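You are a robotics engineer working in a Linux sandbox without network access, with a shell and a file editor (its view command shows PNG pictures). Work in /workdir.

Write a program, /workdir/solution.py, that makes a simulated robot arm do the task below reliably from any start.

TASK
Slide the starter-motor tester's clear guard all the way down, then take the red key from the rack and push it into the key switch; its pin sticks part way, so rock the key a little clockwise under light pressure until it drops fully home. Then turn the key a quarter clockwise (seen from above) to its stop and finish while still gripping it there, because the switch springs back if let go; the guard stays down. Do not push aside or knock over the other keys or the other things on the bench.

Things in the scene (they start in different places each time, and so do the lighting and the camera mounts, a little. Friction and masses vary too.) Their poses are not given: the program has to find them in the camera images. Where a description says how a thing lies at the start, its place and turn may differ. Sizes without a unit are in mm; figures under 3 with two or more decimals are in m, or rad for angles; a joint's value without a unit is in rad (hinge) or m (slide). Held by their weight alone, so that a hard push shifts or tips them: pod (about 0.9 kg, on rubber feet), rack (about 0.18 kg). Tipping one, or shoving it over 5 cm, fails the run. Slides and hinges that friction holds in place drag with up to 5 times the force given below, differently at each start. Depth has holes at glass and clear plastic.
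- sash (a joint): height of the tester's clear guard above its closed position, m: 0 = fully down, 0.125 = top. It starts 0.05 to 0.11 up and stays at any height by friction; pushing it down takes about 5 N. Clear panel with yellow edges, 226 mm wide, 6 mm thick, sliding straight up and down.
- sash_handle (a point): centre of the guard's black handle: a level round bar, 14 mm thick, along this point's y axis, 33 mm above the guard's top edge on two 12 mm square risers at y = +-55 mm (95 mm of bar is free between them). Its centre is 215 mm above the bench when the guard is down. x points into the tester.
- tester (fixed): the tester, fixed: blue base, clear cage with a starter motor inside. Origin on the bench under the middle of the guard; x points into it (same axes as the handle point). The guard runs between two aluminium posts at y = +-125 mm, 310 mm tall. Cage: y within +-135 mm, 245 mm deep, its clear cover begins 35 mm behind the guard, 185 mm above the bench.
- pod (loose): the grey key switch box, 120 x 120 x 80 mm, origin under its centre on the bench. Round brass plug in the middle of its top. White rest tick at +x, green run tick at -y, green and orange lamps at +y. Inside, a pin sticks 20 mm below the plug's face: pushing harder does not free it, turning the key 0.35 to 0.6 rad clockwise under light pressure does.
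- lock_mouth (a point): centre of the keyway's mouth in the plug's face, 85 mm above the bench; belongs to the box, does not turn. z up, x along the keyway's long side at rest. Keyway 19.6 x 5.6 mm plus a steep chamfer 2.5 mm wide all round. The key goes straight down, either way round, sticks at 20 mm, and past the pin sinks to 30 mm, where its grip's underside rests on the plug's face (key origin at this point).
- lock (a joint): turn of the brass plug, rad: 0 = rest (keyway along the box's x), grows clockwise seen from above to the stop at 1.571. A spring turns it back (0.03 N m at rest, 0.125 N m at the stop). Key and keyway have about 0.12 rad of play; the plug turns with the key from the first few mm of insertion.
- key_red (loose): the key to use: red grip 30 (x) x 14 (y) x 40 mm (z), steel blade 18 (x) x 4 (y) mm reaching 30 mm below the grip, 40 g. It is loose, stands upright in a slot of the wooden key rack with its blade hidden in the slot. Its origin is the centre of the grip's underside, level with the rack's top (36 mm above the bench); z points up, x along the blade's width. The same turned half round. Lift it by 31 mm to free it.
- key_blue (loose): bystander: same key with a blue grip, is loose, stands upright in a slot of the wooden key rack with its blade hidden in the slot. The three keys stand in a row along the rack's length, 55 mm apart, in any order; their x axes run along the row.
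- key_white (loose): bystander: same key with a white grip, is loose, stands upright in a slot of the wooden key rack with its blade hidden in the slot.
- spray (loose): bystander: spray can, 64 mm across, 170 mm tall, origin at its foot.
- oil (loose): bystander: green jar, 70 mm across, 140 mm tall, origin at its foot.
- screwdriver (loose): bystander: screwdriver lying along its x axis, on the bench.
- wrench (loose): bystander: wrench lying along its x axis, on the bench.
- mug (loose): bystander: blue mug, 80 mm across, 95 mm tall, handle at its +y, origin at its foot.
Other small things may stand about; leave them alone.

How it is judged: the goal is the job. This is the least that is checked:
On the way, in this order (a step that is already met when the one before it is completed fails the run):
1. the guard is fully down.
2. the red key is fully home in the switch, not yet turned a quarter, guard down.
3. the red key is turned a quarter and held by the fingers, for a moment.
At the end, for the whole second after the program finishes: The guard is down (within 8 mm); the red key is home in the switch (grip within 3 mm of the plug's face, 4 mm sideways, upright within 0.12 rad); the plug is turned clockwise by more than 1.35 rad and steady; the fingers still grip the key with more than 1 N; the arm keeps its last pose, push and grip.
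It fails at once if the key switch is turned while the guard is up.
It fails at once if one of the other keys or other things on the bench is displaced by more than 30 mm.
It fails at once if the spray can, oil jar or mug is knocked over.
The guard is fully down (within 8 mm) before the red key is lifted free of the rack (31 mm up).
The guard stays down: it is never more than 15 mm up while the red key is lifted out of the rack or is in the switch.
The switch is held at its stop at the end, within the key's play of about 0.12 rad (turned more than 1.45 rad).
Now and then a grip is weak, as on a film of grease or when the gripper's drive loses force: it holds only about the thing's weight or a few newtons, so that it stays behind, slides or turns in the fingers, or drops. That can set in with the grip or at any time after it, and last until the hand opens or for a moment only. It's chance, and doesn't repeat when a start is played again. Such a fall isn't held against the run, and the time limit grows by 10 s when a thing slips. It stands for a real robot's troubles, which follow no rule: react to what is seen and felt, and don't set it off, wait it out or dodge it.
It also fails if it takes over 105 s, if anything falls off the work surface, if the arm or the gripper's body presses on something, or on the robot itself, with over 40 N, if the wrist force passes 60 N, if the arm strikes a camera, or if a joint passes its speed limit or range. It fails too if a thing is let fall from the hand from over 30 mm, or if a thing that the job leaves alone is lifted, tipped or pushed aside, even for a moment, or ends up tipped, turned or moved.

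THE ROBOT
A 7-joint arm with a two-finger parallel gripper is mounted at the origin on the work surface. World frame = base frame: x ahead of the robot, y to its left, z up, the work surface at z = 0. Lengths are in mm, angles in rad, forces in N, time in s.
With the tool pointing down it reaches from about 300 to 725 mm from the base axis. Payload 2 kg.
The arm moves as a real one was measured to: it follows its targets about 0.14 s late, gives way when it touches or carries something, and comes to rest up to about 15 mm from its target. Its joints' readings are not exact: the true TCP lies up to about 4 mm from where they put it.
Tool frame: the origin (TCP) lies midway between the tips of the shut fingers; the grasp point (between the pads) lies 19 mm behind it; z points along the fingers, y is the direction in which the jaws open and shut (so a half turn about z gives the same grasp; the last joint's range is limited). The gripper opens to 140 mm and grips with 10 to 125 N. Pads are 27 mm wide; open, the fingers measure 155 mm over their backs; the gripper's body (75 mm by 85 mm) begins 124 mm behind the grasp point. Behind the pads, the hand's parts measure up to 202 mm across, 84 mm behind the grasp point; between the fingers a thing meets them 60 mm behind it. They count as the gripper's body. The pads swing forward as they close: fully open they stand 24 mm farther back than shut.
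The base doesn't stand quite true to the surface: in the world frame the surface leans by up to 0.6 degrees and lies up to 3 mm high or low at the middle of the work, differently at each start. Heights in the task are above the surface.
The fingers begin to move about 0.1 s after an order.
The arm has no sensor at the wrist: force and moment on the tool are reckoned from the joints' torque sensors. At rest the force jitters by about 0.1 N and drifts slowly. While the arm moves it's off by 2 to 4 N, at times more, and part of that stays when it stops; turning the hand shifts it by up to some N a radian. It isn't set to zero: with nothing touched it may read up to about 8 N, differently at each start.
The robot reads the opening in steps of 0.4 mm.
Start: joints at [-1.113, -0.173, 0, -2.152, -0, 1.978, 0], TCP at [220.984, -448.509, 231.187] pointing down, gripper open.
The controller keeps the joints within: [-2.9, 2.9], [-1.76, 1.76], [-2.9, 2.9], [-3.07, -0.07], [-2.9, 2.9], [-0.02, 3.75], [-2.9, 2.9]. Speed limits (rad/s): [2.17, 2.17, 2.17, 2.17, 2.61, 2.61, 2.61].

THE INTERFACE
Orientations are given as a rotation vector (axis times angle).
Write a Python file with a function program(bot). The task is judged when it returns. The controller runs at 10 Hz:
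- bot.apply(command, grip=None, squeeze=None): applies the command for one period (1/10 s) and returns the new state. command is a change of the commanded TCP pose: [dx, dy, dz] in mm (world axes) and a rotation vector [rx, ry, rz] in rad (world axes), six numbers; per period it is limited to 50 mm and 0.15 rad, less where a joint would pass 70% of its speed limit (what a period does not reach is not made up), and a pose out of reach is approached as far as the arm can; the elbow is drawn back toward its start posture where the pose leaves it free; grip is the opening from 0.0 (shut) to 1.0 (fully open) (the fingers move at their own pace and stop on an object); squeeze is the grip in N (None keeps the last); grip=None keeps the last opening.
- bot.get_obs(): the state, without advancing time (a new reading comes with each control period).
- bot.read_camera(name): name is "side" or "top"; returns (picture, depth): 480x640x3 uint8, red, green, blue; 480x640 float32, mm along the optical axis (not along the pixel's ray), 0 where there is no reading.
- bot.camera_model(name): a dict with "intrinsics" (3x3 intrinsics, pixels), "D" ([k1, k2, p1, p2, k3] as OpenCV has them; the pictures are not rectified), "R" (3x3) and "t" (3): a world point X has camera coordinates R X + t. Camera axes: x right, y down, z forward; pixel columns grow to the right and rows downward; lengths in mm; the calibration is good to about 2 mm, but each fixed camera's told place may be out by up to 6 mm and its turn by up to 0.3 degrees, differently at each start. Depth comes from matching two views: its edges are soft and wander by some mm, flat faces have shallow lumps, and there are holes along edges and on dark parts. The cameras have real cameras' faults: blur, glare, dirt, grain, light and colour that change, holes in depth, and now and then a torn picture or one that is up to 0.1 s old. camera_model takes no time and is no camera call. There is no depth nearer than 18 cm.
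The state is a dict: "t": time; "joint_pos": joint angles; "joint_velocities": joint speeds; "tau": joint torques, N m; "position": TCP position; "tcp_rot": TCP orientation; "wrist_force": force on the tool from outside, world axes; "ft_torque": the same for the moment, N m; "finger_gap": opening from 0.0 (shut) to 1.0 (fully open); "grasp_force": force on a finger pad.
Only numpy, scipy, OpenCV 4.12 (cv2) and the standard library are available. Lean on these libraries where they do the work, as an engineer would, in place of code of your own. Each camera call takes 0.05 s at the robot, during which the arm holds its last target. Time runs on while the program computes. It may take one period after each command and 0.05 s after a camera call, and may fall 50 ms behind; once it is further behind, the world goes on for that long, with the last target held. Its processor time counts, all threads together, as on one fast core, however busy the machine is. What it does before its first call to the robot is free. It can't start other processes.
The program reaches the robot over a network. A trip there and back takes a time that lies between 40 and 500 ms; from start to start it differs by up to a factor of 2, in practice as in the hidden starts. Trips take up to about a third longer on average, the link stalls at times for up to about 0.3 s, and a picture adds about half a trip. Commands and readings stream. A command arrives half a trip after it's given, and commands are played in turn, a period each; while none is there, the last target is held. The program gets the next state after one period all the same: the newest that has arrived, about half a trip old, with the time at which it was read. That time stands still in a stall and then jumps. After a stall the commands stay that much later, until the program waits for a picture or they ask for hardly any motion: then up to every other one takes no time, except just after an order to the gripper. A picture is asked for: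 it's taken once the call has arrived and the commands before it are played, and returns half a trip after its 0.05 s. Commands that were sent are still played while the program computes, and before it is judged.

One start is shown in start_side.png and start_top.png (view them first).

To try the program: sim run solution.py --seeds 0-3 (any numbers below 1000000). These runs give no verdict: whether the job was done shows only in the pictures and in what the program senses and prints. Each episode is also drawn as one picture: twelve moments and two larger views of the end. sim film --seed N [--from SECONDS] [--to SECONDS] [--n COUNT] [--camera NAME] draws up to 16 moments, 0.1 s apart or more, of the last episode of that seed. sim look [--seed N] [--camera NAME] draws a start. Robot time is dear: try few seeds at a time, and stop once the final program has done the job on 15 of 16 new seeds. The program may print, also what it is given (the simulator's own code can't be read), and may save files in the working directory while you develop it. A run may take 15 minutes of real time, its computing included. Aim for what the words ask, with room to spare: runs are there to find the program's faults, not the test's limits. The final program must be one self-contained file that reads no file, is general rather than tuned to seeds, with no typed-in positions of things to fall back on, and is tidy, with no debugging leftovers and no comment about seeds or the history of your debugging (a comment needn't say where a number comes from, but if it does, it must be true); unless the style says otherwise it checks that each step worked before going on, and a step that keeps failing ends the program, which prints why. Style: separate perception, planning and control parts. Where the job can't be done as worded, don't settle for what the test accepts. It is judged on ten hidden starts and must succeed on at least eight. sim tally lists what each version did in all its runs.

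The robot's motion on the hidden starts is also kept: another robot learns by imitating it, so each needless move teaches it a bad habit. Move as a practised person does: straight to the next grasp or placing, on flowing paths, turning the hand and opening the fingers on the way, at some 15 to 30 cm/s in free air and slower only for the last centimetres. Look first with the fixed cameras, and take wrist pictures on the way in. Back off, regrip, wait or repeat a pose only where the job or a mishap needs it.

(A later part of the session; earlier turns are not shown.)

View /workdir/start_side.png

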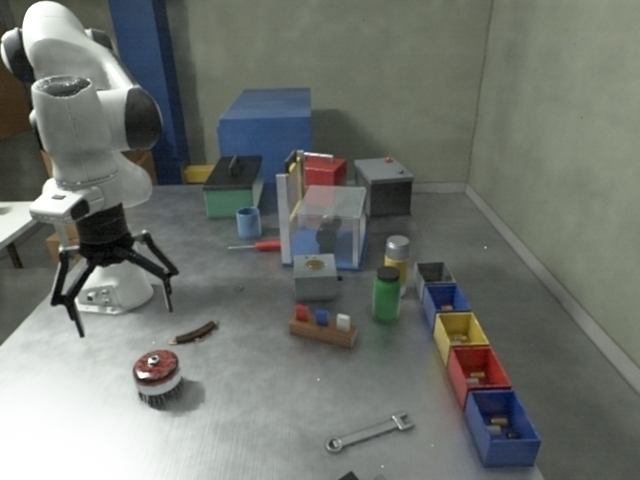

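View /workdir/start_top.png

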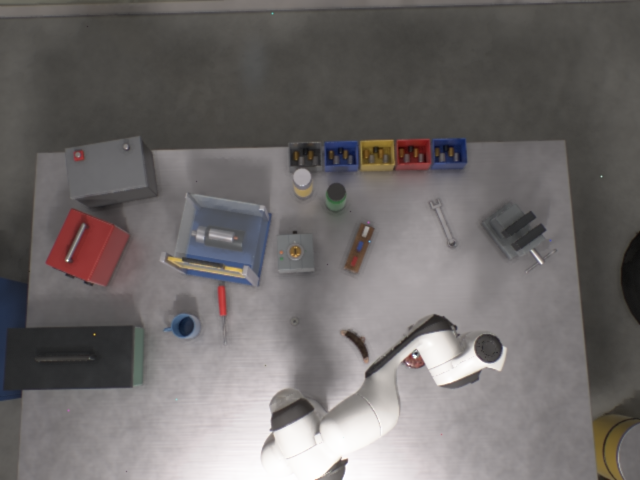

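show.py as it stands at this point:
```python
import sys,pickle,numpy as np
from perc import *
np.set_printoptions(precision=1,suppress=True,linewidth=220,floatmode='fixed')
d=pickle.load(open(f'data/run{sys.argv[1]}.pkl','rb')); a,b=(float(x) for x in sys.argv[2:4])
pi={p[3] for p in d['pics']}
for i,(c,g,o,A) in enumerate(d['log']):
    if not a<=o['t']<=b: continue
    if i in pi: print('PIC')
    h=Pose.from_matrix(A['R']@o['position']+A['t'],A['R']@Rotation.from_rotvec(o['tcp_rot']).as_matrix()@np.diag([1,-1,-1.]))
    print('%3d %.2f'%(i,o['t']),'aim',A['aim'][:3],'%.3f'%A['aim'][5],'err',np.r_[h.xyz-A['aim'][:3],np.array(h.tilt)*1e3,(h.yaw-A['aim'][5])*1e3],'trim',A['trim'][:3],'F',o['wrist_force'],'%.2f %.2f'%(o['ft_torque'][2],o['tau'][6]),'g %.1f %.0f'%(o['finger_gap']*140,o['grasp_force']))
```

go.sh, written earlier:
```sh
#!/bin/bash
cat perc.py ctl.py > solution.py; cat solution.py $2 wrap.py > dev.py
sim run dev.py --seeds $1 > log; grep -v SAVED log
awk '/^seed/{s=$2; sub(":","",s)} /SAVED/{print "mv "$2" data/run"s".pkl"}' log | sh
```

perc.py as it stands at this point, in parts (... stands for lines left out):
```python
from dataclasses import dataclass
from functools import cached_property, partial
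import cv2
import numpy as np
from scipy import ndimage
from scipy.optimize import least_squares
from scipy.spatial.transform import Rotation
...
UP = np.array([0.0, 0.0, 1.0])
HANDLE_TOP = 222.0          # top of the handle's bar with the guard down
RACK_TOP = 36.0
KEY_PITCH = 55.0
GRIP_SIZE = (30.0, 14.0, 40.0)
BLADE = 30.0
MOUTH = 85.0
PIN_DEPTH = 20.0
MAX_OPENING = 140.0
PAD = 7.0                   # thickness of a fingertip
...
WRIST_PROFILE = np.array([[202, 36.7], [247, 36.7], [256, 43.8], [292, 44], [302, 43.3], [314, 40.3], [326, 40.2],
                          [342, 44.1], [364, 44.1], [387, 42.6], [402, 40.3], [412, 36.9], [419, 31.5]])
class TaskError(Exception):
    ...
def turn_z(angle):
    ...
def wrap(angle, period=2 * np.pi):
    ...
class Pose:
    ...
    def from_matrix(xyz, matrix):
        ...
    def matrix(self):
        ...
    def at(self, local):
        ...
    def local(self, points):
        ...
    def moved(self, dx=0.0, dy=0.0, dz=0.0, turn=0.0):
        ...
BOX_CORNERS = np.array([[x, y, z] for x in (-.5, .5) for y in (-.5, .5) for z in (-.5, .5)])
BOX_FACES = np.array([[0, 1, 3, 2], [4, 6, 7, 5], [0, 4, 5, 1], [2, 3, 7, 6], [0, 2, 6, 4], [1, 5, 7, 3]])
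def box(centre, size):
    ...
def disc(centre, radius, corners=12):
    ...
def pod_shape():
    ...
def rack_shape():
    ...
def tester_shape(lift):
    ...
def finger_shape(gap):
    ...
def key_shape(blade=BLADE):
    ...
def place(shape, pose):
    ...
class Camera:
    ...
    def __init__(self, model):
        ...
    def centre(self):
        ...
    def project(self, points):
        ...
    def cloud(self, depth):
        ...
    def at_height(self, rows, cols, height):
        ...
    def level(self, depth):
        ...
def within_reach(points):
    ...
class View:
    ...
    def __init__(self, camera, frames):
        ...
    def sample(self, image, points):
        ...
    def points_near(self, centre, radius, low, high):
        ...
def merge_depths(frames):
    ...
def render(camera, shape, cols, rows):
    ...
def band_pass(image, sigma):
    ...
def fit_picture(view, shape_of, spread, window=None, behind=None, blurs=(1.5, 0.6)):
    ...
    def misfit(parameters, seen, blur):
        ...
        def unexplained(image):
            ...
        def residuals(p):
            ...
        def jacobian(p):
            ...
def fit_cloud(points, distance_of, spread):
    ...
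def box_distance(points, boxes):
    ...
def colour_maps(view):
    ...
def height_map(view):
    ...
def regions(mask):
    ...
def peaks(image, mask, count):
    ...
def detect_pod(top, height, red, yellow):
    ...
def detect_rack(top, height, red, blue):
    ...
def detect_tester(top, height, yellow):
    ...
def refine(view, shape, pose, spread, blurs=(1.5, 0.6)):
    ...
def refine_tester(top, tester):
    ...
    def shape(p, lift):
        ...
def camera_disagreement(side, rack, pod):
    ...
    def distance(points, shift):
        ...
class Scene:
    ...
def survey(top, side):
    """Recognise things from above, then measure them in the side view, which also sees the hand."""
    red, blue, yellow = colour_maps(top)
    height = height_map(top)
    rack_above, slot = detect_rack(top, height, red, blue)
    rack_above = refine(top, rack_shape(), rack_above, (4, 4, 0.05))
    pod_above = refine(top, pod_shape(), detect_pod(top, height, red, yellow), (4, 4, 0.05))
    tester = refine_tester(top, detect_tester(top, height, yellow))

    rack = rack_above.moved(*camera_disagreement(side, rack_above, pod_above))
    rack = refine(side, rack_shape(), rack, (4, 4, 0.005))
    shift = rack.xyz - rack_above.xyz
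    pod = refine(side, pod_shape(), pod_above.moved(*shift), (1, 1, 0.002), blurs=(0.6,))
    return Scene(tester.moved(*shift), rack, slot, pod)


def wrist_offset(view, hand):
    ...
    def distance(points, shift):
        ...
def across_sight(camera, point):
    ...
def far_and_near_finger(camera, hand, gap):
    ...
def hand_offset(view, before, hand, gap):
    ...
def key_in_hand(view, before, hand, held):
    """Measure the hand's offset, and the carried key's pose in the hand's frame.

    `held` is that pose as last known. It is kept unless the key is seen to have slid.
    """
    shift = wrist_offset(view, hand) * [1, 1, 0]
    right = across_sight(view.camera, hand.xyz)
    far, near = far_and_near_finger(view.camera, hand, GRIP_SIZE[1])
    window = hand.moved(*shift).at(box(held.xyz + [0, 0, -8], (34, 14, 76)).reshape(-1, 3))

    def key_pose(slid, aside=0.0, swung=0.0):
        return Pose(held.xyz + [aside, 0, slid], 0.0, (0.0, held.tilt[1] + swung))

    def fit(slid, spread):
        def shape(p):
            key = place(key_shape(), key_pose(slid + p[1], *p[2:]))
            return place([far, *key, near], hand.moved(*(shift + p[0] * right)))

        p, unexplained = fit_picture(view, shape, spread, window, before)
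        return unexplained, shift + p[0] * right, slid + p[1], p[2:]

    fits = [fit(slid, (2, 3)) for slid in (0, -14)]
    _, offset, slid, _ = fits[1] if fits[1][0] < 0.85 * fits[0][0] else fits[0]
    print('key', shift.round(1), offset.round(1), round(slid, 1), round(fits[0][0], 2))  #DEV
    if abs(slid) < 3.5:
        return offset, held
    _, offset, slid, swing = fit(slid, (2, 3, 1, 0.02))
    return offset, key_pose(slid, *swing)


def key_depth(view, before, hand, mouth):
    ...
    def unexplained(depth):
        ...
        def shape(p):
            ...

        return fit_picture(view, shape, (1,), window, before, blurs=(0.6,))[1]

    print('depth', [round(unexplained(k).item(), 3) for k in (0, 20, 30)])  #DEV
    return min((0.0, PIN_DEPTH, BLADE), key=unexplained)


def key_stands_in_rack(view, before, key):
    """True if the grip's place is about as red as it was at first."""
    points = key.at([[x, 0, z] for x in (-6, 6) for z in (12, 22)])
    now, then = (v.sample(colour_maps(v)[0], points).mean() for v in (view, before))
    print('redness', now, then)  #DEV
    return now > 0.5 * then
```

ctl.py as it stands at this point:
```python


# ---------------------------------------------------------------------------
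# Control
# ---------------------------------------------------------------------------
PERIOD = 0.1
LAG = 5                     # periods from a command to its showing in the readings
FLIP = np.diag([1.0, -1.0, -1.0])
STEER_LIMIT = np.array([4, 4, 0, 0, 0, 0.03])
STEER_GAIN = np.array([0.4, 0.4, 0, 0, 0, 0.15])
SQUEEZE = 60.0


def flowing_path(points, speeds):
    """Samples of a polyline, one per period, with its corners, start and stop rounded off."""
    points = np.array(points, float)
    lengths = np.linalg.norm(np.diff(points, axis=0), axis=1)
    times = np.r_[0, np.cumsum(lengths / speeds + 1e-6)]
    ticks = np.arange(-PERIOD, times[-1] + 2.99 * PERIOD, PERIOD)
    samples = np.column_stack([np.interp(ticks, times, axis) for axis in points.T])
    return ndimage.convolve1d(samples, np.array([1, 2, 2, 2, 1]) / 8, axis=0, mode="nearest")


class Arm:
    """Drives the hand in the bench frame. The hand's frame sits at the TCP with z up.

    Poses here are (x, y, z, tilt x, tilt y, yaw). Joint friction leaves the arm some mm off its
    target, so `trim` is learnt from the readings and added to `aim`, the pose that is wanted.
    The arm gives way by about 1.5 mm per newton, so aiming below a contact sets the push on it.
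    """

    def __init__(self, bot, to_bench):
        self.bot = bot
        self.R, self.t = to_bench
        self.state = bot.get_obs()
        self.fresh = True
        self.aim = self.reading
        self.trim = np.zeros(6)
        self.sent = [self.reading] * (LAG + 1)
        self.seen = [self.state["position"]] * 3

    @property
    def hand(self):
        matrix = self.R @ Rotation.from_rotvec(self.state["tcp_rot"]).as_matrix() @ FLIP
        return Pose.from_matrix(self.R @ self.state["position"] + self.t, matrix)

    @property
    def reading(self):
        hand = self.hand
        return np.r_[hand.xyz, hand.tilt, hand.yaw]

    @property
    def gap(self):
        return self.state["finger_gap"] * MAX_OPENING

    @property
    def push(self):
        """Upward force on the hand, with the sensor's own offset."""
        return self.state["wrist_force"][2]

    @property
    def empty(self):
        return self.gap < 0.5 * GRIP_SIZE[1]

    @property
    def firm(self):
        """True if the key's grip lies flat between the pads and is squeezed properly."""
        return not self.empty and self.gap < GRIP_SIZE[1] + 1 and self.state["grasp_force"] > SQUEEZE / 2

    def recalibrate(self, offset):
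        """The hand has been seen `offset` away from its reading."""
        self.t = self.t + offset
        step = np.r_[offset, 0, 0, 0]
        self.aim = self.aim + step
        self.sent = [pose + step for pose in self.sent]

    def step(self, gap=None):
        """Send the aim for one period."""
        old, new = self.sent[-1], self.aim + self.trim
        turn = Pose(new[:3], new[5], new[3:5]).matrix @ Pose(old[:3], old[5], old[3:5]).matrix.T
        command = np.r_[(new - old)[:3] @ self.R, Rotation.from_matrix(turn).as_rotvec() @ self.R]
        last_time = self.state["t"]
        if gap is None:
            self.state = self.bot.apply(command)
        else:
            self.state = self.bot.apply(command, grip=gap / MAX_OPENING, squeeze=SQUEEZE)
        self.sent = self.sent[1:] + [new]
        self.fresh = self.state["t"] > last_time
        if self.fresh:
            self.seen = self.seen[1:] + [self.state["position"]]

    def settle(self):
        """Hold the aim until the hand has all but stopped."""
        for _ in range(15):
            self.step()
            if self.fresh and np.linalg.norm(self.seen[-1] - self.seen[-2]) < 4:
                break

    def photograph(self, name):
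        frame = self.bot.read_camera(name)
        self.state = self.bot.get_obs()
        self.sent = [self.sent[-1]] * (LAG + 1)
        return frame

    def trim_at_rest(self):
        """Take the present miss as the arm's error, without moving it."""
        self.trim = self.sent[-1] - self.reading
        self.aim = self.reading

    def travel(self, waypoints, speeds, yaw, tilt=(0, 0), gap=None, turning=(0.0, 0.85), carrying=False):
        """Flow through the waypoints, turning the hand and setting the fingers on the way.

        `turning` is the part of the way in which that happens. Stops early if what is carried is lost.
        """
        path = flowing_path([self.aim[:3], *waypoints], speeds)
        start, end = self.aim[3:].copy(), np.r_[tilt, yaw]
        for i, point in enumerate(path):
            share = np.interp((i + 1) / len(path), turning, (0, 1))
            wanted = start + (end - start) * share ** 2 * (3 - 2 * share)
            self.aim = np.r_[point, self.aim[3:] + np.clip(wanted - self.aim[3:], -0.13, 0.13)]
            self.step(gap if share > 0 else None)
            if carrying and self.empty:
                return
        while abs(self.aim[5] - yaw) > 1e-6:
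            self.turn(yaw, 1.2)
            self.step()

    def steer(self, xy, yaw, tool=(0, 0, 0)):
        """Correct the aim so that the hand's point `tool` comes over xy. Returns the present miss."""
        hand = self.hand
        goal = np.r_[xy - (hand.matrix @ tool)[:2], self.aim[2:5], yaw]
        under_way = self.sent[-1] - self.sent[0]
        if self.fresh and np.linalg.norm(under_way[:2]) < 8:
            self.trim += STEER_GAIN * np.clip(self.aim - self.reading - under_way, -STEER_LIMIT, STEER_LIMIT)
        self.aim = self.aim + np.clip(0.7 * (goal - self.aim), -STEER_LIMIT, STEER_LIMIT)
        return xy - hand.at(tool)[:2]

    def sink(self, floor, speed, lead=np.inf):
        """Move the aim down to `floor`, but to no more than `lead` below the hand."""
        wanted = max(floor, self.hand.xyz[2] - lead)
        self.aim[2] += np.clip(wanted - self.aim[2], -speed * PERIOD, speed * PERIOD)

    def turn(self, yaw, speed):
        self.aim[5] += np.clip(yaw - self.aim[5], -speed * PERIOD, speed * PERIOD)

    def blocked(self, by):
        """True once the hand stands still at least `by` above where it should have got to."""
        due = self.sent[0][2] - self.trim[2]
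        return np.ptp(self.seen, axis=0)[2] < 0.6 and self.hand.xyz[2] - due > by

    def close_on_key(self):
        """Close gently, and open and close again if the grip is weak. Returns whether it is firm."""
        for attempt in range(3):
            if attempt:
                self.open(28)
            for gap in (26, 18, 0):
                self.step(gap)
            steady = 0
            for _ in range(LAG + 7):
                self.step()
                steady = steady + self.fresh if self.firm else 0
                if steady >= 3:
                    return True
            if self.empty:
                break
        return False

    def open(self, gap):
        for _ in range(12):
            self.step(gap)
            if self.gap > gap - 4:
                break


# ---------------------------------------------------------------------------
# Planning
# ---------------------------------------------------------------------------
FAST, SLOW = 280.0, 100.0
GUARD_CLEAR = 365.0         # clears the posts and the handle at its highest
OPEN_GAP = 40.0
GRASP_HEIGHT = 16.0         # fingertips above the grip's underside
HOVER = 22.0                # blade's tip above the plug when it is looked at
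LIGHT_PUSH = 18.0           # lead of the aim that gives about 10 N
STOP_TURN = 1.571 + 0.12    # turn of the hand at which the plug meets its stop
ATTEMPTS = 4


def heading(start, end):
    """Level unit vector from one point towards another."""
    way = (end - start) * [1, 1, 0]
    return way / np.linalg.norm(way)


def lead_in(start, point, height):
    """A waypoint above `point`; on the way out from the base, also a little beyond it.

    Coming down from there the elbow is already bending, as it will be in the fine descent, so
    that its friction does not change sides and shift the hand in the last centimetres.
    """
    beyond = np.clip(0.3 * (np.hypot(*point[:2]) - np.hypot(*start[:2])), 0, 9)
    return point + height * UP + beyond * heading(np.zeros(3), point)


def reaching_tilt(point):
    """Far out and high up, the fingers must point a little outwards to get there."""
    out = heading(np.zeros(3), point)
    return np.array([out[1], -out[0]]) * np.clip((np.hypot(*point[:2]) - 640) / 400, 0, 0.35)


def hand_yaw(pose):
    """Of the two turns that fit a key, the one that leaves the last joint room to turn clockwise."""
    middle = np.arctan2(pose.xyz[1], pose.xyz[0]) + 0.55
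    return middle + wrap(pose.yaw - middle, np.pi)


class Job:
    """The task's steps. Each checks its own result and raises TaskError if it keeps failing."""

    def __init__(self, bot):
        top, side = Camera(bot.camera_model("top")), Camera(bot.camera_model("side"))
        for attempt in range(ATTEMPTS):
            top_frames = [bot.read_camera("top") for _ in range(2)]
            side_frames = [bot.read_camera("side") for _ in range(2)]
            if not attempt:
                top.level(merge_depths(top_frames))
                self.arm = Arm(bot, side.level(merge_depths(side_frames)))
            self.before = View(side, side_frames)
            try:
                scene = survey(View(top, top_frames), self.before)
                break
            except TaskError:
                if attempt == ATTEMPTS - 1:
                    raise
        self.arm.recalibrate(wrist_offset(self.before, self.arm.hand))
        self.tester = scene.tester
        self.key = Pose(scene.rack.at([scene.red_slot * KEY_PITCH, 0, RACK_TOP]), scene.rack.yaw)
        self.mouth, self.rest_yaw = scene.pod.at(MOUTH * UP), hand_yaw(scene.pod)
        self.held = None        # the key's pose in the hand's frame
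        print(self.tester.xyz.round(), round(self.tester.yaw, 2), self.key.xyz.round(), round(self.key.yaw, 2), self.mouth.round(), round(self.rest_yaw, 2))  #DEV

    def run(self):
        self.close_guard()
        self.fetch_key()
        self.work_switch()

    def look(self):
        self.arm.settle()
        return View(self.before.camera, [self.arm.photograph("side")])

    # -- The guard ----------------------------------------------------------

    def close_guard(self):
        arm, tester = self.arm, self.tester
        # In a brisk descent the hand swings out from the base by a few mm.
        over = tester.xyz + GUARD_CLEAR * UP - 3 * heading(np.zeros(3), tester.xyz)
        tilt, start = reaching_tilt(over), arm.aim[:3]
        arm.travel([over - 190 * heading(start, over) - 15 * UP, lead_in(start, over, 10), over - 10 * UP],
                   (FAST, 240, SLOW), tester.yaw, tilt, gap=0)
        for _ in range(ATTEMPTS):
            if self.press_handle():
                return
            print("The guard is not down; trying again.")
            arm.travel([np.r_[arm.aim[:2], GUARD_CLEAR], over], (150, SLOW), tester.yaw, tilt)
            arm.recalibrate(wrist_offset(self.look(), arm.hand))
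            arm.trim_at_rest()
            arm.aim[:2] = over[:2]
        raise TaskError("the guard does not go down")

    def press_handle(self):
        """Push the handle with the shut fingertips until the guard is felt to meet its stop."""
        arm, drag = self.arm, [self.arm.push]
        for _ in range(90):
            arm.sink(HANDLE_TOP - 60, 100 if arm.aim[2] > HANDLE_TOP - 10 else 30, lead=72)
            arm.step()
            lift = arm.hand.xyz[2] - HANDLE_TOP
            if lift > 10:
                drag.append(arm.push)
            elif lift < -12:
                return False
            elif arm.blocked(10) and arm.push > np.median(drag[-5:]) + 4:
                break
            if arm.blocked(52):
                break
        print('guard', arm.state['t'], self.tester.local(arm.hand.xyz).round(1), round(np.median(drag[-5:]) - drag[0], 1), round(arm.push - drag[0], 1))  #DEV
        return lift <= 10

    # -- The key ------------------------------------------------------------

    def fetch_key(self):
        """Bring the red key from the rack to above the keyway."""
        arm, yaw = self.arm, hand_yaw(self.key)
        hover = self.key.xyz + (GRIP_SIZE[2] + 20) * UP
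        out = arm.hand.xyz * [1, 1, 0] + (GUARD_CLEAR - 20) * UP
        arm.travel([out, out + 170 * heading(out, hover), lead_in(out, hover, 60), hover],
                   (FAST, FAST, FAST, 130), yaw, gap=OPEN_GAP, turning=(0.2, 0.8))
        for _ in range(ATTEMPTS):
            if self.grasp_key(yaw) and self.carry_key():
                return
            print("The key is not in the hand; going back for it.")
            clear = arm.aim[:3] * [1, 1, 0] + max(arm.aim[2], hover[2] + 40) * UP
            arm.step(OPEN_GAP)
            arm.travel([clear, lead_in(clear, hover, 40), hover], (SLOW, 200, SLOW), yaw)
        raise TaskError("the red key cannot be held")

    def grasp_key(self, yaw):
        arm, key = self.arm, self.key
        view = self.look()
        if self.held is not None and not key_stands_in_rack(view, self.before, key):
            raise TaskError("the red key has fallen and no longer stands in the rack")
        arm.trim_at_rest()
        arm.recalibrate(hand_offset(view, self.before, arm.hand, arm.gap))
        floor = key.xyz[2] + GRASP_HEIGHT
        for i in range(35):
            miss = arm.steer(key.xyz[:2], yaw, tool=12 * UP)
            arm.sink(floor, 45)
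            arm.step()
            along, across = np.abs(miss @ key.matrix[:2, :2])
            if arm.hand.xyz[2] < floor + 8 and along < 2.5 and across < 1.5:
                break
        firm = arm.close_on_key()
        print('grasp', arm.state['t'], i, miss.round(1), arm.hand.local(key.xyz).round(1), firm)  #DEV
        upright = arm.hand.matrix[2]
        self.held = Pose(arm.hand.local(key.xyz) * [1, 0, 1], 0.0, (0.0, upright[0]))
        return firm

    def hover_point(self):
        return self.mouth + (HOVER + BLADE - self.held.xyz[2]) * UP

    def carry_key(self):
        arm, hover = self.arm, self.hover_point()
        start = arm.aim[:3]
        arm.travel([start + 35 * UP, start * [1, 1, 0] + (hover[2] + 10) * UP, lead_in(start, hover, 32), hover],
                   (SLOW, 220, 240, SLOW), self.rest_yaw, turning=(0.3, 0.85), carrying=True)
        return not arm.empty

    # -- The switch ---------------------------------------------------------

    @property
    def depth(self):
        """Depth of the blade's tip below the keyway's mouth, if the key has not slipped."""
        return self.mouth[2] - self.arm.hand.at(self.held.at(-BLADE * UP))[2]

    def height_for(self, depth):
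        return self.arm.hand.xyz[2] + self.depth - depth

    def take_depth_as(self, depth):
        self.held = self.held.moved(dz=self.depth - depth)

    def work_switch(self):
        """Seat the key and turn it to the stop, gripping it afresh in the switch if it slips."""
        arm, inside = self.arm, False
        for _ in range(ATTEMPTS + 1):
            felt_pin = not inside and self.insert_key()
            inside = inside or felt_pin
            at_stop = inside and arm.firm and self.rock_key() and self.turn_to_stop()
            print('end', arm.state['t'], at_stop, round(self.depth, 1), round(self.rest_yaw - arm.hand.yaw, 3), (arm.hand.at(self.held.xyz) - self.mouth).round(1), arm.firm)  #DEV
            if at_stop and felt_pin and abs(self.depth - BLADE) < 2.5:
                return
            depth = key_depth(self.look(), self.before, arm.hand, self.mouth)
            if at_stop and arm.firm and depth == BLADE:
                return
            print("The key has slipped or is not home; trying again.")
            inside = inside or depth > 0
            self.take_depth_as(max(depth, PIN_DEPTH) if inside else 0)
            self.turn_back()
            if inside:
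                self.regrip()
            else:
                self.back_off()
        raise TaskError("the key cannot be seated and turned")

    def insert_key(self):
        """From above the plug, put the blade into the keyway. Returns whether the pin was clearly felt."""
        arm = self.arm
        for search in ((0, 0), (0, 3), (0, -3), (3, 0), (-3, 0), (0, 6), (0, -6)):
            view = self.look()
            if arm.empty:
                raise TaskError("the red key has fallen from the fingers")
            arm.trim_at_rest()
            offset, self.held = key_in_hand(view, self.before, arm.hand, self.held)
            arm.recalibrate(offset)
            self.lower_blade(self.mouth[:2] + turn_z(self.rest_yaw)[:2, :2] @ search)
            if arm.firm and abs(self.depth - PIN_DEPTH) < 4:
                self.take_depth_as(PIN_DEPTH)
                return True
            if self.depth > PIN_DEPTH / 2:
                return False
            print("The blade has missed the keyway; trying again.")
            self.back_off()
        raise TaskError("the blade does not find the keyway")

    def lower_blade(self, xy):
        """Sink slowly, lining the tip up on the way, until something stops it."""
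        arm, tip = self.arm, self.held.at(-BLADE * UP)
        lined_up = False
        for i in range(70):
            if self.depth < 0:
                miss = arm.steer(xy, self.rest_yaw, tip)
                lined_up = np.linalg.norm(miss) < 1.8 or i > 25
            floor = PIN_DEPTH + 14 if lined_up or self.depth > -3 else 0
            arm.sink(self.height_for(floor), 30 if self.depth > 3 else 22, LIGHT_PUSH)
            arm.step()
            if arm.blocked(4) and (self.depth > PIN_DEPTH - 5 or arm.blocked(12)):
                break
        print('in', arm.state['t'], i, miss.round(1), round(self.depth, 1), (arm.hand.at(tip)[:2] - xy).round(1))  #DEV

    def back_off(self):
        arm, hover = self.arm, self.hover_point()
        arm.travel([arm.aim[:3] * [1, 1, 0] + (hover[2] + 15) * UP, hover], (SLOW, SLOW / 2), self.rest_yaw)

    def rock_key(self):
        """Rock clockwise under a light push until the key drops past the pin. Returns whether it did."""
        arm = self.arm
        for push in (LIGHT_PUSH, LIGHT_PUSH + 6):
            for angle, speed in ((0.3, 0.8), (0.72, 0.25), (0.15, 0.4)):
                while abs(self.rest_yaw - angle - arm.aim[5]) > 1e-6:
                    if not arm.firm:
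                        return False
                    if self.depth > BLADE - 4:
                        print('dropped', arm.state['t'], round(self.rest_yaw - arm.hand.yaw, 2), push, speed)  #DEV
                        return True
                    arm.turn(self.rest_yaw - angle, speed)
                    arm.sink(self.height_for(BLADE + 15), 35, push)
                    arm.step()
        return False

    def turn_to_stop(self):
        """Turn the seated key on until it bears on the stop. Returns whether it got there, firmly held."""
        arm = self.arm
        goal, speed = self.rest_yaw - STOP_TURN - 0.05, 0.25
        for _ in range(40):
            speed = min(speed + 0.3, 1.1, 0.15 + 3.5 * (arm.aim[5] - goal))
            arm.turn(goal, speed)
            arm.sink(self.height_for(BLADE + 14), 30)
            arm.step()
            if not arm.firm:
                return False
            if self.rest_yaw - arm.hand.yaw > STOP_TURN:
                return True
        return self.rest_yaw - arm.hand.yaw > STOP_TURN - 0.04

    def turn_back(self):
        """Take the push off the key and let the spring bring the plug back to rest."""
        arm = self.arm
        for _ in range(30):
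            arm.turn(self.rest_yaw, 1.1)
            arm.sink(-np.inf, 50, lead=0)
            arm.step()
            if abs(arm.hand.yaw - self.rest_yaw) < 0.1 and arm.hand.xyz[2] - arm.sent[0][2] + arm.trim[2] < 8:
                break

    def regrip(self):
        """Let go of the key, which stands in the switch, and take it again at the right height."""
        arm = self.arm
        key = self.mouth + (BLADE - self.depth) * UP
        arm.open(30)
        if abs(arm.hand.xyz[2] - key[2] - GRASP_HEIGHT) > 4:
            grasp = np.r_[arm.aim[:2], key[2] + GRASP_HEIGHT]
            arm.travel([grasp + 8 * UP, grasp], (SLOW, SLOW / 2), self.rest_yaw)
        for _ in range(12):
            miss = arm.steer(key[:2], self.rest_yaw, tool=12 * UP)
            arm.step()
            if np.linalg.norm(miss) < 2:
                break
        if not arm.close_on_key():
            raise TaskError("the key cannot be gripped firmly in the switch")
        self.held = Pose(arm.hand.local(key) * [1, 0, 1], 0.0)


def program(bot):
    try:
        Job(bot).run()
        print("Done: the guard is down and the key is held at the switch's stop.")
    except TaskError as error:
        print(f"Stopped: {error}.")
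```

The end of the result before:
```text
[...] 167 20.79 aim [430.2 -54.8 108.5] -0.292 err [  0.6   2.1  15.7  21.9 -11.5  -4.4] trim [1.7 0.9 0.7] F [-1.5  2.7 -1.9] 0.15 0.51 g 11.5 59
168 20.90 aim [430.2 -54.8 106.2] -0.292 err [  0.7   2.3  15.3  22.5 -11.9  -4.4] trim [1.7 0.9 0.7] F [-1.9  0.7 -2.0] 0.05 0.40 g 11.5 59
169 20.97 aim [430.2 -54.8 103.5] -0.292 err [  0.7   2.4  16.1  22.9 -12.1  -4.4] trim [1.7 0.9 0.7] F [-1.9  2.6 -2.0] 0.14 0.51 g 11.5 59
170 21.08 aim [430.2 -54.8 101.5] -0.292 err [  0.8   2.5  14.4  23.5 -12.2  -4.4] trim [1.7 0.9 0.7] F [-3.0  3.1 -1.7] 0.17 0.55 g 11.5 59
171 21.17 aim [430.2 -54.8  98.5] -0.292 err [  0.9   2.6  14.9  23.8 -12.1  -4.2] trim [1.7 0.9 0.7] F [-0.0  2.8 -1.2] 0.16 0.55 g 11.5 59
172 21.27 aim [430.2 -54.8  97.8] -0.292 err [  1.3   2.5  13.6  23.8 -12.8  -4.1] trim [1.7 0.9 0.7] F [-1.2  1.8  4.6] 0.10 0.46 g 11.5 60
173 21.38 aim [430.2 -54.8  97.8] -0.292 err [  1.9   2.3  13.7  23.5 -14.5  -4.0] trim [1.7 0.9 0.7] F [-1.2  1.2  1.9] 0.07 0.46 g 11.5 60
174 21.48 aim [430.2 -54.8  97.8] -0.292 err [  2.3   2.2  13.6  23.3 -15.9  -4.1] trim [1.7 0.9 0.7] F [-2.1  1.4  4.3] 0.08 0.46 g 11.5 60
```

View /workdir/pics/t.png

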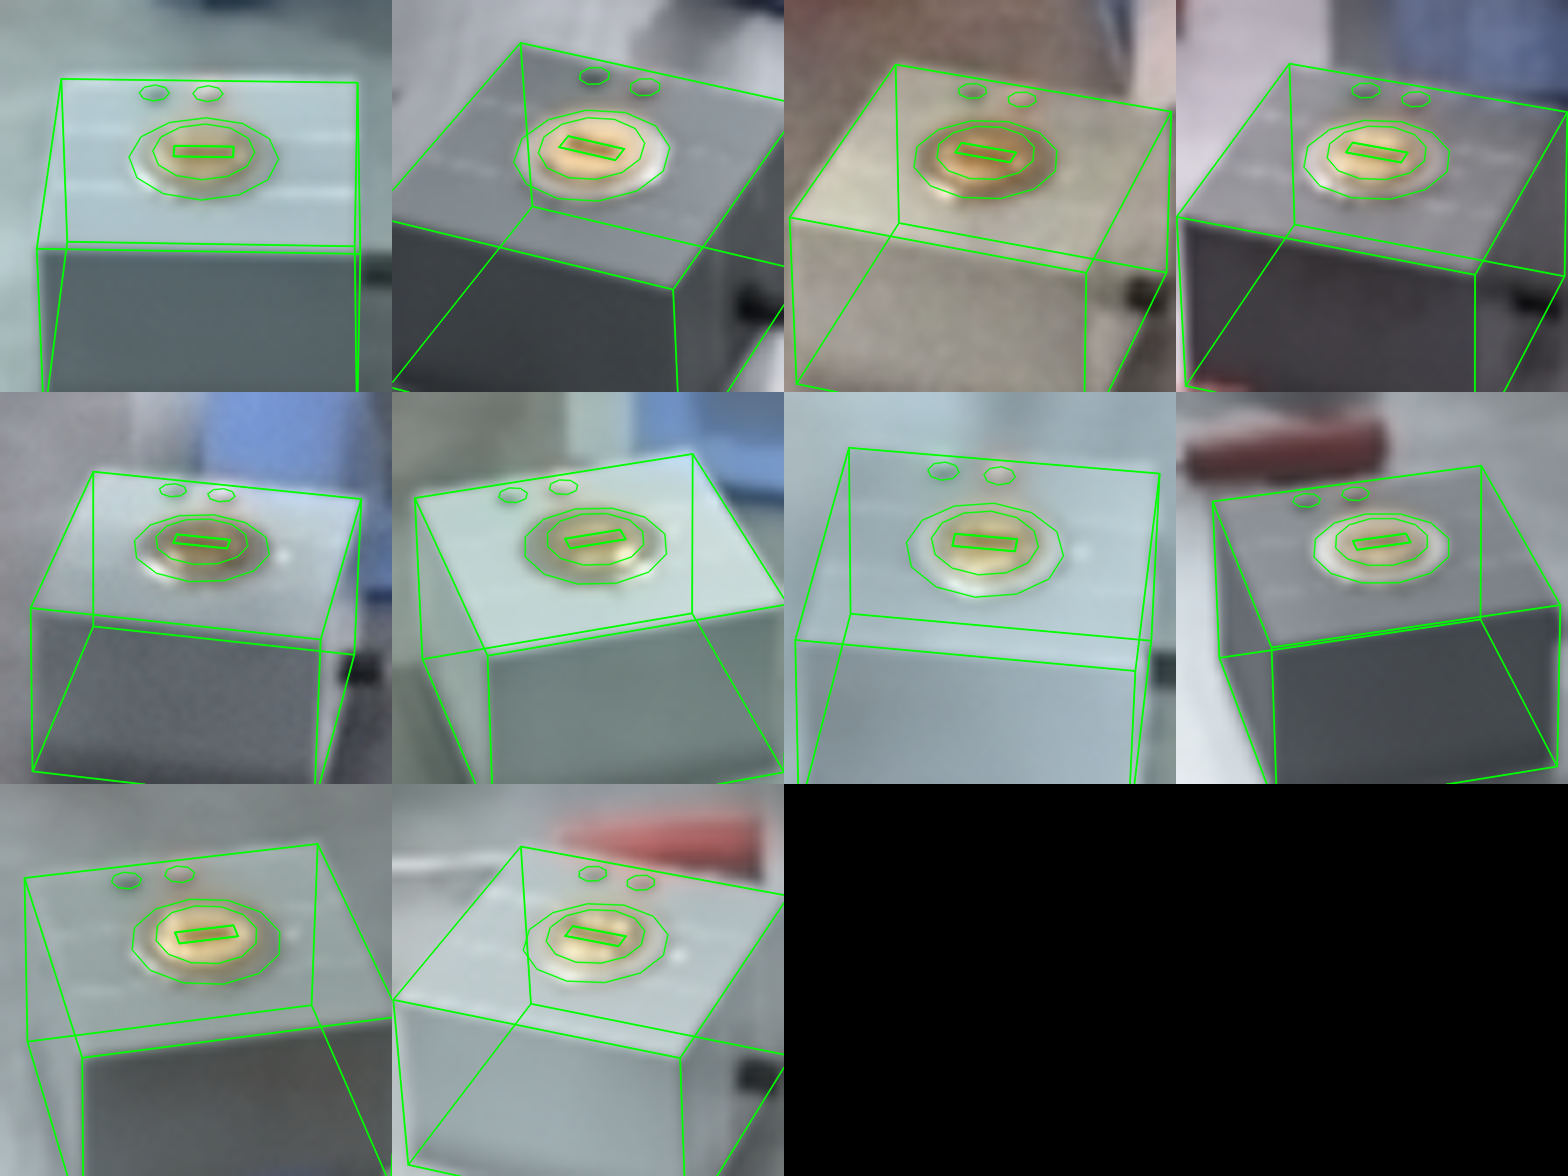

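```bash
cd /workdir; python3 - <<'E'
def rep(a,b):
    global s
    assert a in s,a
    s=s.replace(a,b)
s=open('perc.py').read()
rep('''    pod = refine(side, pod_shape(), pod_above.moved(*shift), (1, 1, 0.002), blurs=(0.6,))
''','''    pod_above = pod_above.moved(*shift)
    pod_aside = refine(side, pod_shape(), pod_above, (1, 1, 0.002), blurs=(0.6,))
    pod = Pose((pod_above.xyz + pod_aside.xyz) / 2, (pod_above.yaw + pod_aside.yaw) / 2)
''')
rep('''        return offset, held
''','''        # Higher and farther away look alike, so a small difference is partly an error of distance.
        return offset + 0.35 * slid * np.cross(UP, right), held
''')
open('perc.py','w').write(s)
s=open('ctl.py').read()
rep("[0.4, 0.4, 0, 0, 0, 0.15]","[0.5, 0.5, 0, 0, 0, 0.15]")
rep('''        lined_up = False
        for i in range(70):
            if self.depth < 0:
                miss = arm.steer(xy, self.rest_yaw, tip)
                lined_up = np.linalg.norm(miss) < 1.8 or i > 25
            floor = PIN_DEPTH + 14 if lined_up or self.depth > -3 else 0
            arm.sink(self.height_for(floor), 30 if self.depth > 3 else 22, LIGHT_PUSH)
''','''        for i in range(70):
            floor = self.height_for(PIN_DEPTH + 14)
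            if self.depth < 0:
                miss = arm.steer(xy, self.rest_yaw, tip)
                if np.linalg.norm(miss) > 2 and self.depth < -3 and i < 25:
                    floor = min(self.height_for(0), arm.aim[2])
            arm.sink(floor, 30 if self.depth > 3 else 22, LIGHT_PUSH)
''')
rep('''                self.take_depth_as(PIN_DEPTH)
''','''                self.take_depth_as(PIN_DEPTH)
                self.mouth[:2] = arm.hand.at(self.held.xyz)[:2]
''')
open('ctl.py','w').write(s)
E
cat > f_miss.py <<'E'

_i=Job.work_switch
def _ws(self): self.mouth=self.mouth+[0,5.5,0]; _i(self)
Job.work_switch=_ws
E
cat > f_grease.py <<'E'

_on={'v':False}
_lb=Job.lower_blade
def _l(self,xy):
    _on['v']=_on.get('n',0)==0; _on['n']=1; _lb(self,xy)
Job.lower_blade=_l
def _fault(s,c,grip,squeeze):
    if grip is not None: _on['v']=False
    if _on['v']: return c,13.75/140,squeeze
    return c,grip,squeeze
_f=Arm.firm.fget
Arm.firm=property(lambda a: _on['v'] or _f(a))
E
cat > f_turn.py <<'E'

_on={'v':False}
def _fault(s,c,grip,squeeze):
    if grip is not None: _on['v']=False
    j=s.job
    if not _on.get('n') and j.held is not None and j.depth>25 and j.rest_yaw-j.arm.aim[5]>0.9: _on['v']=_on['n']=True
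    if _on['v']: return c,15./140,squeeze
    return c,grip,squeeze
E
./go.sh 8 f_miss.py; ./go.sh 2 f_grease.py; ./go.sh 11 f_turn.py
```

```text
seed 8: ran (25.84 s, 1.27 s of it while the program computed)
  peaks (forces smoothed over 0.04 s; joint_speed as a share of its limit): {'wrist_N': 23.1, 'joint_speed': 0.44}
  printed:
    [547. 335.   0.] 0.12 [ 449. -272.   36.] -0.28 [ 594. -159.   85.] -0.11
    guard 8.525 [  7.1   1.  226.3] 8.7 18.1
    hand [-0.3 -1.3 -0.7] [-1.8  0.8] 0.43
    grasp 15.5667 12 [0.8 0.8] [ -0.3  -0.2 -17.2] True
    key [ 1.4  0.8 -0. ] [1.5 0.8 0. ] -0.5 0.15
    in 21.1667 24 [0.7 0.6] 19.0 [ 1.  -2.4]
    dropped 22.275 0.34 18.0 0.25
    end 24.2 True 29.9 1.708 [2.5 0.4 0.1] True
    Done: the guard is down and the key is held at the switch's stop.
seed 8 drawn, picture: /workdir/pics/film_30_8.png
1 run
seed 2: ran (24.86 s, 1.51 s of it while the program computed)
  peaks (forces smoothed over 0.04 s; joint_speed as a share of its limit): {'wrist_N': 23.14, 'joint_speed': 0.42}
  printed:
    [533. 228.   0.] -0.52 [ 599. -232.   36.] -0.15 [ 444. -125.   85.] -0.35
    guard 8.3667 [ -1.6  -0.9 220.1] 8.2 14.5
    hand [-0.6  0.7  3.7] [ 0.5 -0.6] 0.19
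    grasp 14.8083 12 [-0.3 -1.2] [ -0.6  -2.5 -17. ] True
    key [-0.8 -1.1 -0. ] [ 0.7 -0.9 -0. ] 2.3 0.06
    in 20.5167 26 [0.1 0.1] 20.0 [ 0.8 -1.2]
    dropped 21.5083 0.35 18.0 0.25
    end 23.3 True 30.5 1.704 [ 1.4  0.6 -0.5] True
    Done: the guard is down and the key is held at the switch's stop.
seed 2 drawn, picture: /workdir/pics/film_31_2.png
1 run
seed 11: ran (31.64 s, 1.28 s of it while the program computed)
  peaks (forces smoothed over 0.04 s; joint_speed as a share of its limit): {'wrist_N': 27.09, 'joint_speed': 0.42}
  printed:
    [520. 212.   0.] -0.13 [ 435. -239.   36.] 0.11 [431. -53.  85.] -0.3
    guard 8.4417 [ -2.9   0.3 222.6] 9.2 15.4
    hand [-0.9  0.1  0.7] [-1.4  0.4] 0.18
    grasp 15.3333 13 [0.  0.3] [ -0.2   0.5 -16.7] True
    key [-1.4 -0.2  0. ] [-0.1  0.   0. ] 1.2 0.16
    in 21.275 25 [-0.1 -2. ] 20.4 [2.5 2.3]
    dropped 22.3833 0.36 18.0 0.25
    end 23.2917 False 31.0 0.878 [ 0.3  0.3 -1. ] False
    depth [0.529, 0.512, 0.448]
    The key has slipped or is not home; trying again.
    dropped 27.2667 0.03 18.0 0.8
    end 29.5667 True 30.2 1.691 [ 3.7 -1.  -0.2] True
    depth [0.501, 0.435, 0.419]
    Done: the guard is down and the key is held at the switch's stop.
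seed 11 drawn, picture: /workdir/pics/film_32_11.png
1 run
```

```bash
cd /workdir; sed -i 's/\[0,5.5,0\]/[0,-5.5,0]/' f_miss.py; sed -i 's/13.75/14.1/' f_grease.py; ./go.sh 8 f_miss.py; ./go.sh 2 f_grease.py; python3 show.py 2 18 24 | cut -c1-170 | awk 'NR%3==0'
```

```text
seed 8: ran (47.34 s, 1.82 s of it while the program computed)
  peaks (forces smoothed over 0.04 s; joint_speed as a share of its limit): {'wrist_N': 23.1, 'joint_speed': 0.44}
  printed:
    [547. 335.   0.] 0.12 [ 449. -272.   36.] -0.28 [ 594. -159.   85.] -0.11
    guard 8.5333 [  7.1   1.  226.3] 8.4 17.4
    hand [-0.2 -1.  -0.4] [-2.   0.3] 0.43
    grasp 15.4417 12 [0.8 0.7] [ -0.2  -0.1 -17.2] True
    key [ 1.2  0.4 -0. ] [ 1.2  0.4 -0. ] -0.5 0.16
    in 20.7917 22 [-0.7  0.5] 2.5 [ 3.  -1.1]
    The blade has missed the keyway; trying again.
    key [ 0.3 -0.   0. ] [ 0.2 -0.   0. ] 3.0 0.16
    in 25.0833 23 [ 1.  -0.1] 2.5 [ 2.9 -0.9]
    The blade has missed the keyway; trying again.
    key [ 0.1 -0.9  0. ] [ 0.1 -0.9  0. ] 3.4 0.16
    in 29.4083 22 [ 0.5 -0.4] 2.6 [ 3.1 -0.7]
    The blade has missed the keyway; trying again.
    key [-0.7 -1.5  0. ] [-0.1 -1.5  0. ] 2.5 0.15
    in 33.7583 23 [ 0.9 -0.1] 2.5 [ 2.8 -0.8]
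    The blade has missed the keyway; trying again.
    key [ 0.1 -0.4  0. ] [-0.1 -0.4  0. ] 3.4 0.17
    in 37.8083 20 [ 1.4 -0.7] 2.5 [0.5 0. ]
    The blade has missed the keyway; trying again.
    key [-0.4 -1.5 -0. ] [ 0.2 -1.5  0. ] 3.4 0.17
    in 42.725 29 [0.5 0.2] 22.6 [2.4 1.8]
    dropped 43.8167 0.35 18.0 0.25
    end 45.7083 True 29.8 1.707 [-0.2 -0.6  0.2] True
    Done: the guard is down and the key is held at the switch's stop.
seed 8 drawn, picture: /workdir/pics/film_33_8.png
1 run
seed 2: stopped at 28.94 s: the program stopped with an error, or used up its computing time (28.94 s, 1.76 s of it while the program computed)
  peaks (forces smoothed over 0.04 s; joint_speed as a share of its limit): {'wrist_N': 24.71, 'joint_speed': 0.38}
  printed:
    Traceback (most recent call last):
      File "/workdir/dev.py", line 1032, in program
        try: _program(r)
             ~~~~~~~~^^^
      File "/workdir/dev.py", line 996, in program
        Job(bot).run()
        ~~~~~~~~~~~~^^
      File "/workdir/dev.py", line 767, in run
        self.work_switch()
        ~~~~~~~~~~~~~~~~^^
      File "/workdir/dev.py", line 876, in work_switch
        felt_pin = not inside and self.insert_key()
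                                  ~~~~~~~~~~~~~~~^^
      File "/workdir/dev.py", line 905, in insert_key
        self.lower_blade(self.mouth[:2] + turn_z(self.rest_yaw)[:2, :2] @ search)
        ~~~~~~~~~~~~~~~~^^^^^^^^^^^^^^^^^^^^^^^^^^^^^^^^^^^^^^^^^^^^^^^^^^^^^^^^^
      File "/workdir/dev.py", line 1004, in _l
        _on['v']=_on.get('n',0)==0; _on['n']=1; _lb(self,xy)
                                                ~~~^^^^^^^^^
      File "/workdir/dev.py", line 929, in lower_blade
        print('in', arm.state['t'], i, miss.round(1), round(self.depth, 1), (arm.hand.at(tip)[:2] - xy).round(1))  #DEV
                                       ^^^^
    UnboundLocalError: cannot access local variable 'miss' where it is not associated with a value
    [533. 228.   0.] -0.52 [ 599. -232.   36.] -0.15 [ 444. -125.   85.] -0.35
    guard 8.4583 [ -1.6  -1.  220.1] 9.2 15.7
    hand [-0.8  1.   4.3] [ 0.7 -1. ] 0.18
    grasp 14.8667 12 [-0.3 -1.3] [ -0.6  -2.1 -17. ] True
    key [-0.5 -0.8 -0. ] [ 0.7 -0.7 -0. ] 1.9 0.06
    in 19.8 18 [-2.2  0.1] -5.2 [2.8 0. ]
    The blade has missed the keyway; trying again.
    key [-2.7 -1.3  0. ] [-0.8 -1.   0. ] -39.2 0.2
seed 2 drawn, picture: /workdir/pics/film_34_2.png
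1 run
143 18.11 aim [ 443.7 -126.6  149.7] -0.349 err [-0.4 -1.0  4.4 19.9 -3.7 18.6] trim [0.6 0.1 2.0] F [ 0.7 -0.4 -6.2] 0.08 0.44 g 11.5 60
146 18.41 aim [ 443.7 -126.5  143.1] -0.351 err [ 0.1 -1.3  9.9 18.7 -6.9  4.4] trim [0.4 0.2 2.0] F [-0.8  1.1 -4.1] -0.12 0.28 g 14.1 0
149 18.72 aim [ 443.5 -126.5  136.5] -0.351 err [-0.9 -0.6 11.4 17.4 -9.4  1.1] trim [0.8 0.7 2.0] F [-0.5 -0.4 -4.8] -0.03 0.32 g 14.1 0
152 18.97 aim [ 443.4 -126.4  129.9] -0.351 err [-1.2 -0.1 12.8 16.9 -9.9  2.1] trim [1.8 0.4 2.0] F [-0.7  1.9 -4.7] -0.12 0.26 g 14.1 0
155 19.28 aim [ 443.4 -126.4  123.3] -0.351 err [  0.1  -0.0  14.1  16.3 -11.0   2.3] trim [1.6 0.4 2.0] F [ 0.0  0.8 -0.5] 0.04 0.40 g 14.1 2
158 19.57 aim [ 443.3 -126.4  119.5] -0.351 err [  1.3  -0.1  18.0  15.2 -14.0   2.4] trim [1.0 0.4 2.0] F [-1.5  1.7 -0.2] -0.06 0.29 g 14.1 2
161 19.91 aim [ 443.2 -126.3  120.7] -0.351 err [  3.2   0.1  16.4  13.3 -19.6   2.6] trim [0.3 0.3 2.0] F [-1.2  1.5  3.2] 0.04 0.38 g 14.1 4
164 20.21 aim [ 443.2 -126.3  139.4] -0.351 err [  3.4   0.1  -2.4  13.0 -20.3   2.2] trim [0.3 0.3 2.0] F [-1.5  1.6  3.0] 0.01 0.36 g 14.1 5
167 20.51 aim [ 443.2 -126.2  161.5] -0.351 err [  3.5   0.1 -24.3  12.9 -20.6   0.6] trim [0.3 0.3 2.0] F [-1.4  0.5  0.3] 0.02 0.41 g 14.1 3
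170 20.82 aim [ 443.5 -125.6  156.4] -0.351 err [  2.0   0.2 -12.9  13.8 -10.7  -1.8] trim [0.3 0.3 2.0] F [-0.1 -0.9 -4.9] 0.03 0.41 g 14.1 0
173 21.10 aim [ 443.5 -125.5  154.0] -0.351 err [  3.8   0.1   1.5   7.1 -14.7  -2.5] trim [0.3 0.3 2.0] F [ 0.8  2.2 -5.3] -0.03 0.37 g 14.1 0
175 22.05 aim [ 446.2 -125.8  149.1] -0.354 err [ -0.0   0.0   6.0   5.2 -13.0  -0.0] trim [-3.1 -0.3  0.9] F [ 0.5  0.2 -5.0] 0.01 0.40 g 14.1 0
178 22.32 aim [ 446.2 -125.8  140.1] -0.354 err [-2.1  0.6 12.9  6.4 -9.0 -0.2] trim [-3.1 -0.3  0.9] F [-0.5 -0.6 -5.2] -0.01 0.38 g 14.1 0
181 22.64 aim [ 446.2 -125.8  137.5] -0.354 err [-4.2  1.3  7.5  5.8 -9.1 -0.3] trim [-3.1 -0.3  0.9] F [-0.1 -0.3 -4.2] 0.00 0.40 g 14.1 0
184 22.94 aim [ 446.2 -125.8  137.4] -0.354 err [-4.5  1.4  2.1  6.1 -7.0 -0.2] trim [-3.1 -0.3  0.9] F [ 0.5  0.3 -3.7] 0.03 0.40 g 14.1 0
187 23.24 aim [ 446.2 -125.8  137.4] -0.354 err [-4.4  1.5  2.1  5.9 -7.2 -0.0] trim [-3.1 -0.3  0.9] F [-0.1  0.4 -3.0] -0.02 0.36 g 14.1 0
190 23.54 aim [ 446.2 -125.8  137.4] -0.354 err [-4.4  1.6  2.1  5.8 -7.1  0.0] trim [-3.1 -0.3  0.9] F [-0.5  0.3 -2.7] -0.04 0.34 g 14.1 0
193 23.84 aim [ 446.2 -125.8  137.4] -0.354 err [-4.4  1.7  2.1  5.7 -7.1  0.1] trim [-3.1 -0.3  0.9] F [-0.8 -0.0 -2.4] -0.05 0.33 g 14.1 0
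```

```bash
cd /workdir; python3 - <<'E'
def rep(a,b):
    global s
    assert a in s,a
    s=s.replace(a,b)
s=open('perc.py').read()
a=s.index('def key_stands_in_rack')
s=s[:a]+'''def redness_of_key(view, key):
    """How red the picture is where the grip of a key standing at this pose would show."""
    return view.sample(colour_maps(view)[0], key.at([[x, 0, z] for x in (-6, 6) for z in (12, 22)])).mean()
'''
open('perc.py','w').write(s)
s=open('ctl.py').read()
rep('''not key_stands_in_rack(view, self.before, key)''','''not self.sees_key(view, key)''')
rep('''    # -- The guard ---''','''    def sees_key(self, view, pose):
        return redness_of_key(view, pose) > 0.5 * redness_of_key(self.before, self.key)

    # -- The guard ---''')
rep('''            inside = inside or felt_pin
''','''            if arm.empty:
                self.take_fallen_key()
                inside = True
            inside = inside or felt_pin
''')
rep('''            if arm.empty:
                raise TaskError("the red key has fallen from the fingers")
''','''            if arm.empty:
                return False
''')
rep("            if self.depth > PIN_DEPTH / 2:\n","            if arm.empty or self.depth > PIN_DEPTH / 2:\n")
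rep("            if arm.blocked(4) and (self.depth > PIN_DEPTH - 5 or arm.blocked(12)):","            if arm.empty or arm.blocked(4 if self.depth > PIN_DEPTH - 5 else 12):")
rep("i, miss.round(1), round(self.depth, 1)","i, np.round(locals().get('miss', 0), 1), round(self.depth, 1)")
rep('''    def regrip(self):''','''    def take_fallen_key(self):
        """A key that slides out of the fingers just above the keyway drops into it."""
        arm, key = self.arm, Pose(self.mouth + (BLADE - PIN_DEPTH) * UP, self.rest_yaw)
        print("The key has slid out of the fingers; looking for it in the switch.")
        clear = key.xyz + (GRIP_SIZE[2] + 20) * UP
        arm.travel([np.r_[arm.aim[:2], clear[2]], clear], (SLOW, SLOW), self.rest_yaw, gap=OPEN_GAP)
        if not self.sees_key(self.look(), key):
            raise TaskError("the red key has fallen and does not stand in the switch")
        self.take_depth_as(PIN_DEPTH)
        self.regrip()

    def regrip(self):''')
rep("arm.open(30)","arm.open(OPEN_GAP)")
open('ctl.py','w').write(s)
E
cat > f_grease.py <<'E'

_on={'v':False}
def _fault(s,c,grip,squeeze):
    if grip is not None: _on['v']=False
    j=s.job
    if not _on.get('n') and j.held is not None and j.depth>2 and np.linalg.norm((j.arm.hand.xyz-j.mouth)[:2])<8: _on['v']=_on['n']=True
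    if _on['v']: return c,14.1/140,squeeze
    return c,grip,squeeze
_f=Arm.firm.fget
Arm.firm=property(lambda a: _on['v'] or _f(a))
E
cat > f_drop.py <<'E'

_on={'k':0}
def _fault(s,c,grip,squeeze):
    j=s.job
    if _on['k'] or (j.held is not None and j.depth>-16 and np.linalg.norm((j.arm.hand.xyz-j.mouth)[:2])<8): _on['k']+=1
    if 0<_on['k']<4: return c,16/140,squeeze
    if _on['k']==4: return c,0.,squeeze
    return c,grip,squeeze
E
./go.sh 2 f_grease.py;  ./go.sh 7 f_drop.py
```

```text
seed 2: ran (30.02 s, 1.56 s of it while the program computed)
  peaks (forces smoothed over 0.04 s; joint_speed as a share of its limit): {'wrist_N': 23.15, 'joint_speed': 0.42}
  printed:
    [533. 228.   0.] -0.52 [ 599. -232.   36.] -0.15 [ 444. -125.   85.] -0.35
    guard 8.3417 [ -1.6  -1.  220.1] 8.2 15.9
    hand [-1.   0.9  3.3] [0.8 0. ] 0.18
    grasp 14.7917 12 [-0.3 -1.3] [ -0.6  -2.2 -17.2] True
    key [-0.2 -0.8 -0. ] [ 1.1 -0.6 -0. ] 2.1 0.06
    in 21.1833 32 [-0.   0.1] 28.5 [ 1.3 -0.8]
    end 21.1833 False 28.5 -0.001 [ 0.8 -1.2  1.5] True
    depth [0.388, 0.355, 0.452]
    The key has slipped or is not home; trying again.
    dropped 26.175 0.36 18.0 0.25
    end 27.975 True 30.3 1.696 [ 2.6  0.  -0.3] True
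    depth [0.517, 0.485, 0.45]
    Done: the guard is down and the key is held at the switch's stop.
seed 2 drawn, picture: /workdir/pics/film_35_2.png
1 run
seed 7: ran (33.04 s, 1.74 s of it while the program computed)
  peaks (forces smoothed over 0.04 s; joint_speed as a share of its limit): {'wrist_N': 21.18, 'joint_speed': 0.42}
  printed:
    [613. 267.   0.] -0.28 [ 458. -347.   36.] -0.52 [568. -40.  85.] 0.26
    guard 9.3333 [  6.    2.1 223.4] 8.1 14.8
    hand [-1.8  0.7  1.9] [-0.5 -0.9] 0.31
    grasp 16.8333 13 [0. 0.] [ -0.8  -1.5 -18.3] True
    key [-0.8 -0.9  0. ] [-0.5 -0.9  0. ] 0.8 0.29
    in 24.3083 34 [-1.   0.4] 29.8 [-0.   0.2]
    end 24.3083 False 29.8 -0.002 [-0.4 -0.1  0.2] False
    depth [0.532, 0.528, 0.545]
    The key has slipped or is not home; trying again.
    dropped 28.8917 0.37 18.0 0.25
    end 30.9 True 30.4 1.694 [ 0.1  2.2 -0.4] True
    depth [0.525, 0.458, 0.433]
    Done: the guard is down and the key is held at the switch's stop.
seed 7 drawn, picture: /workdir/pics/film_36_7.png
1 run
```

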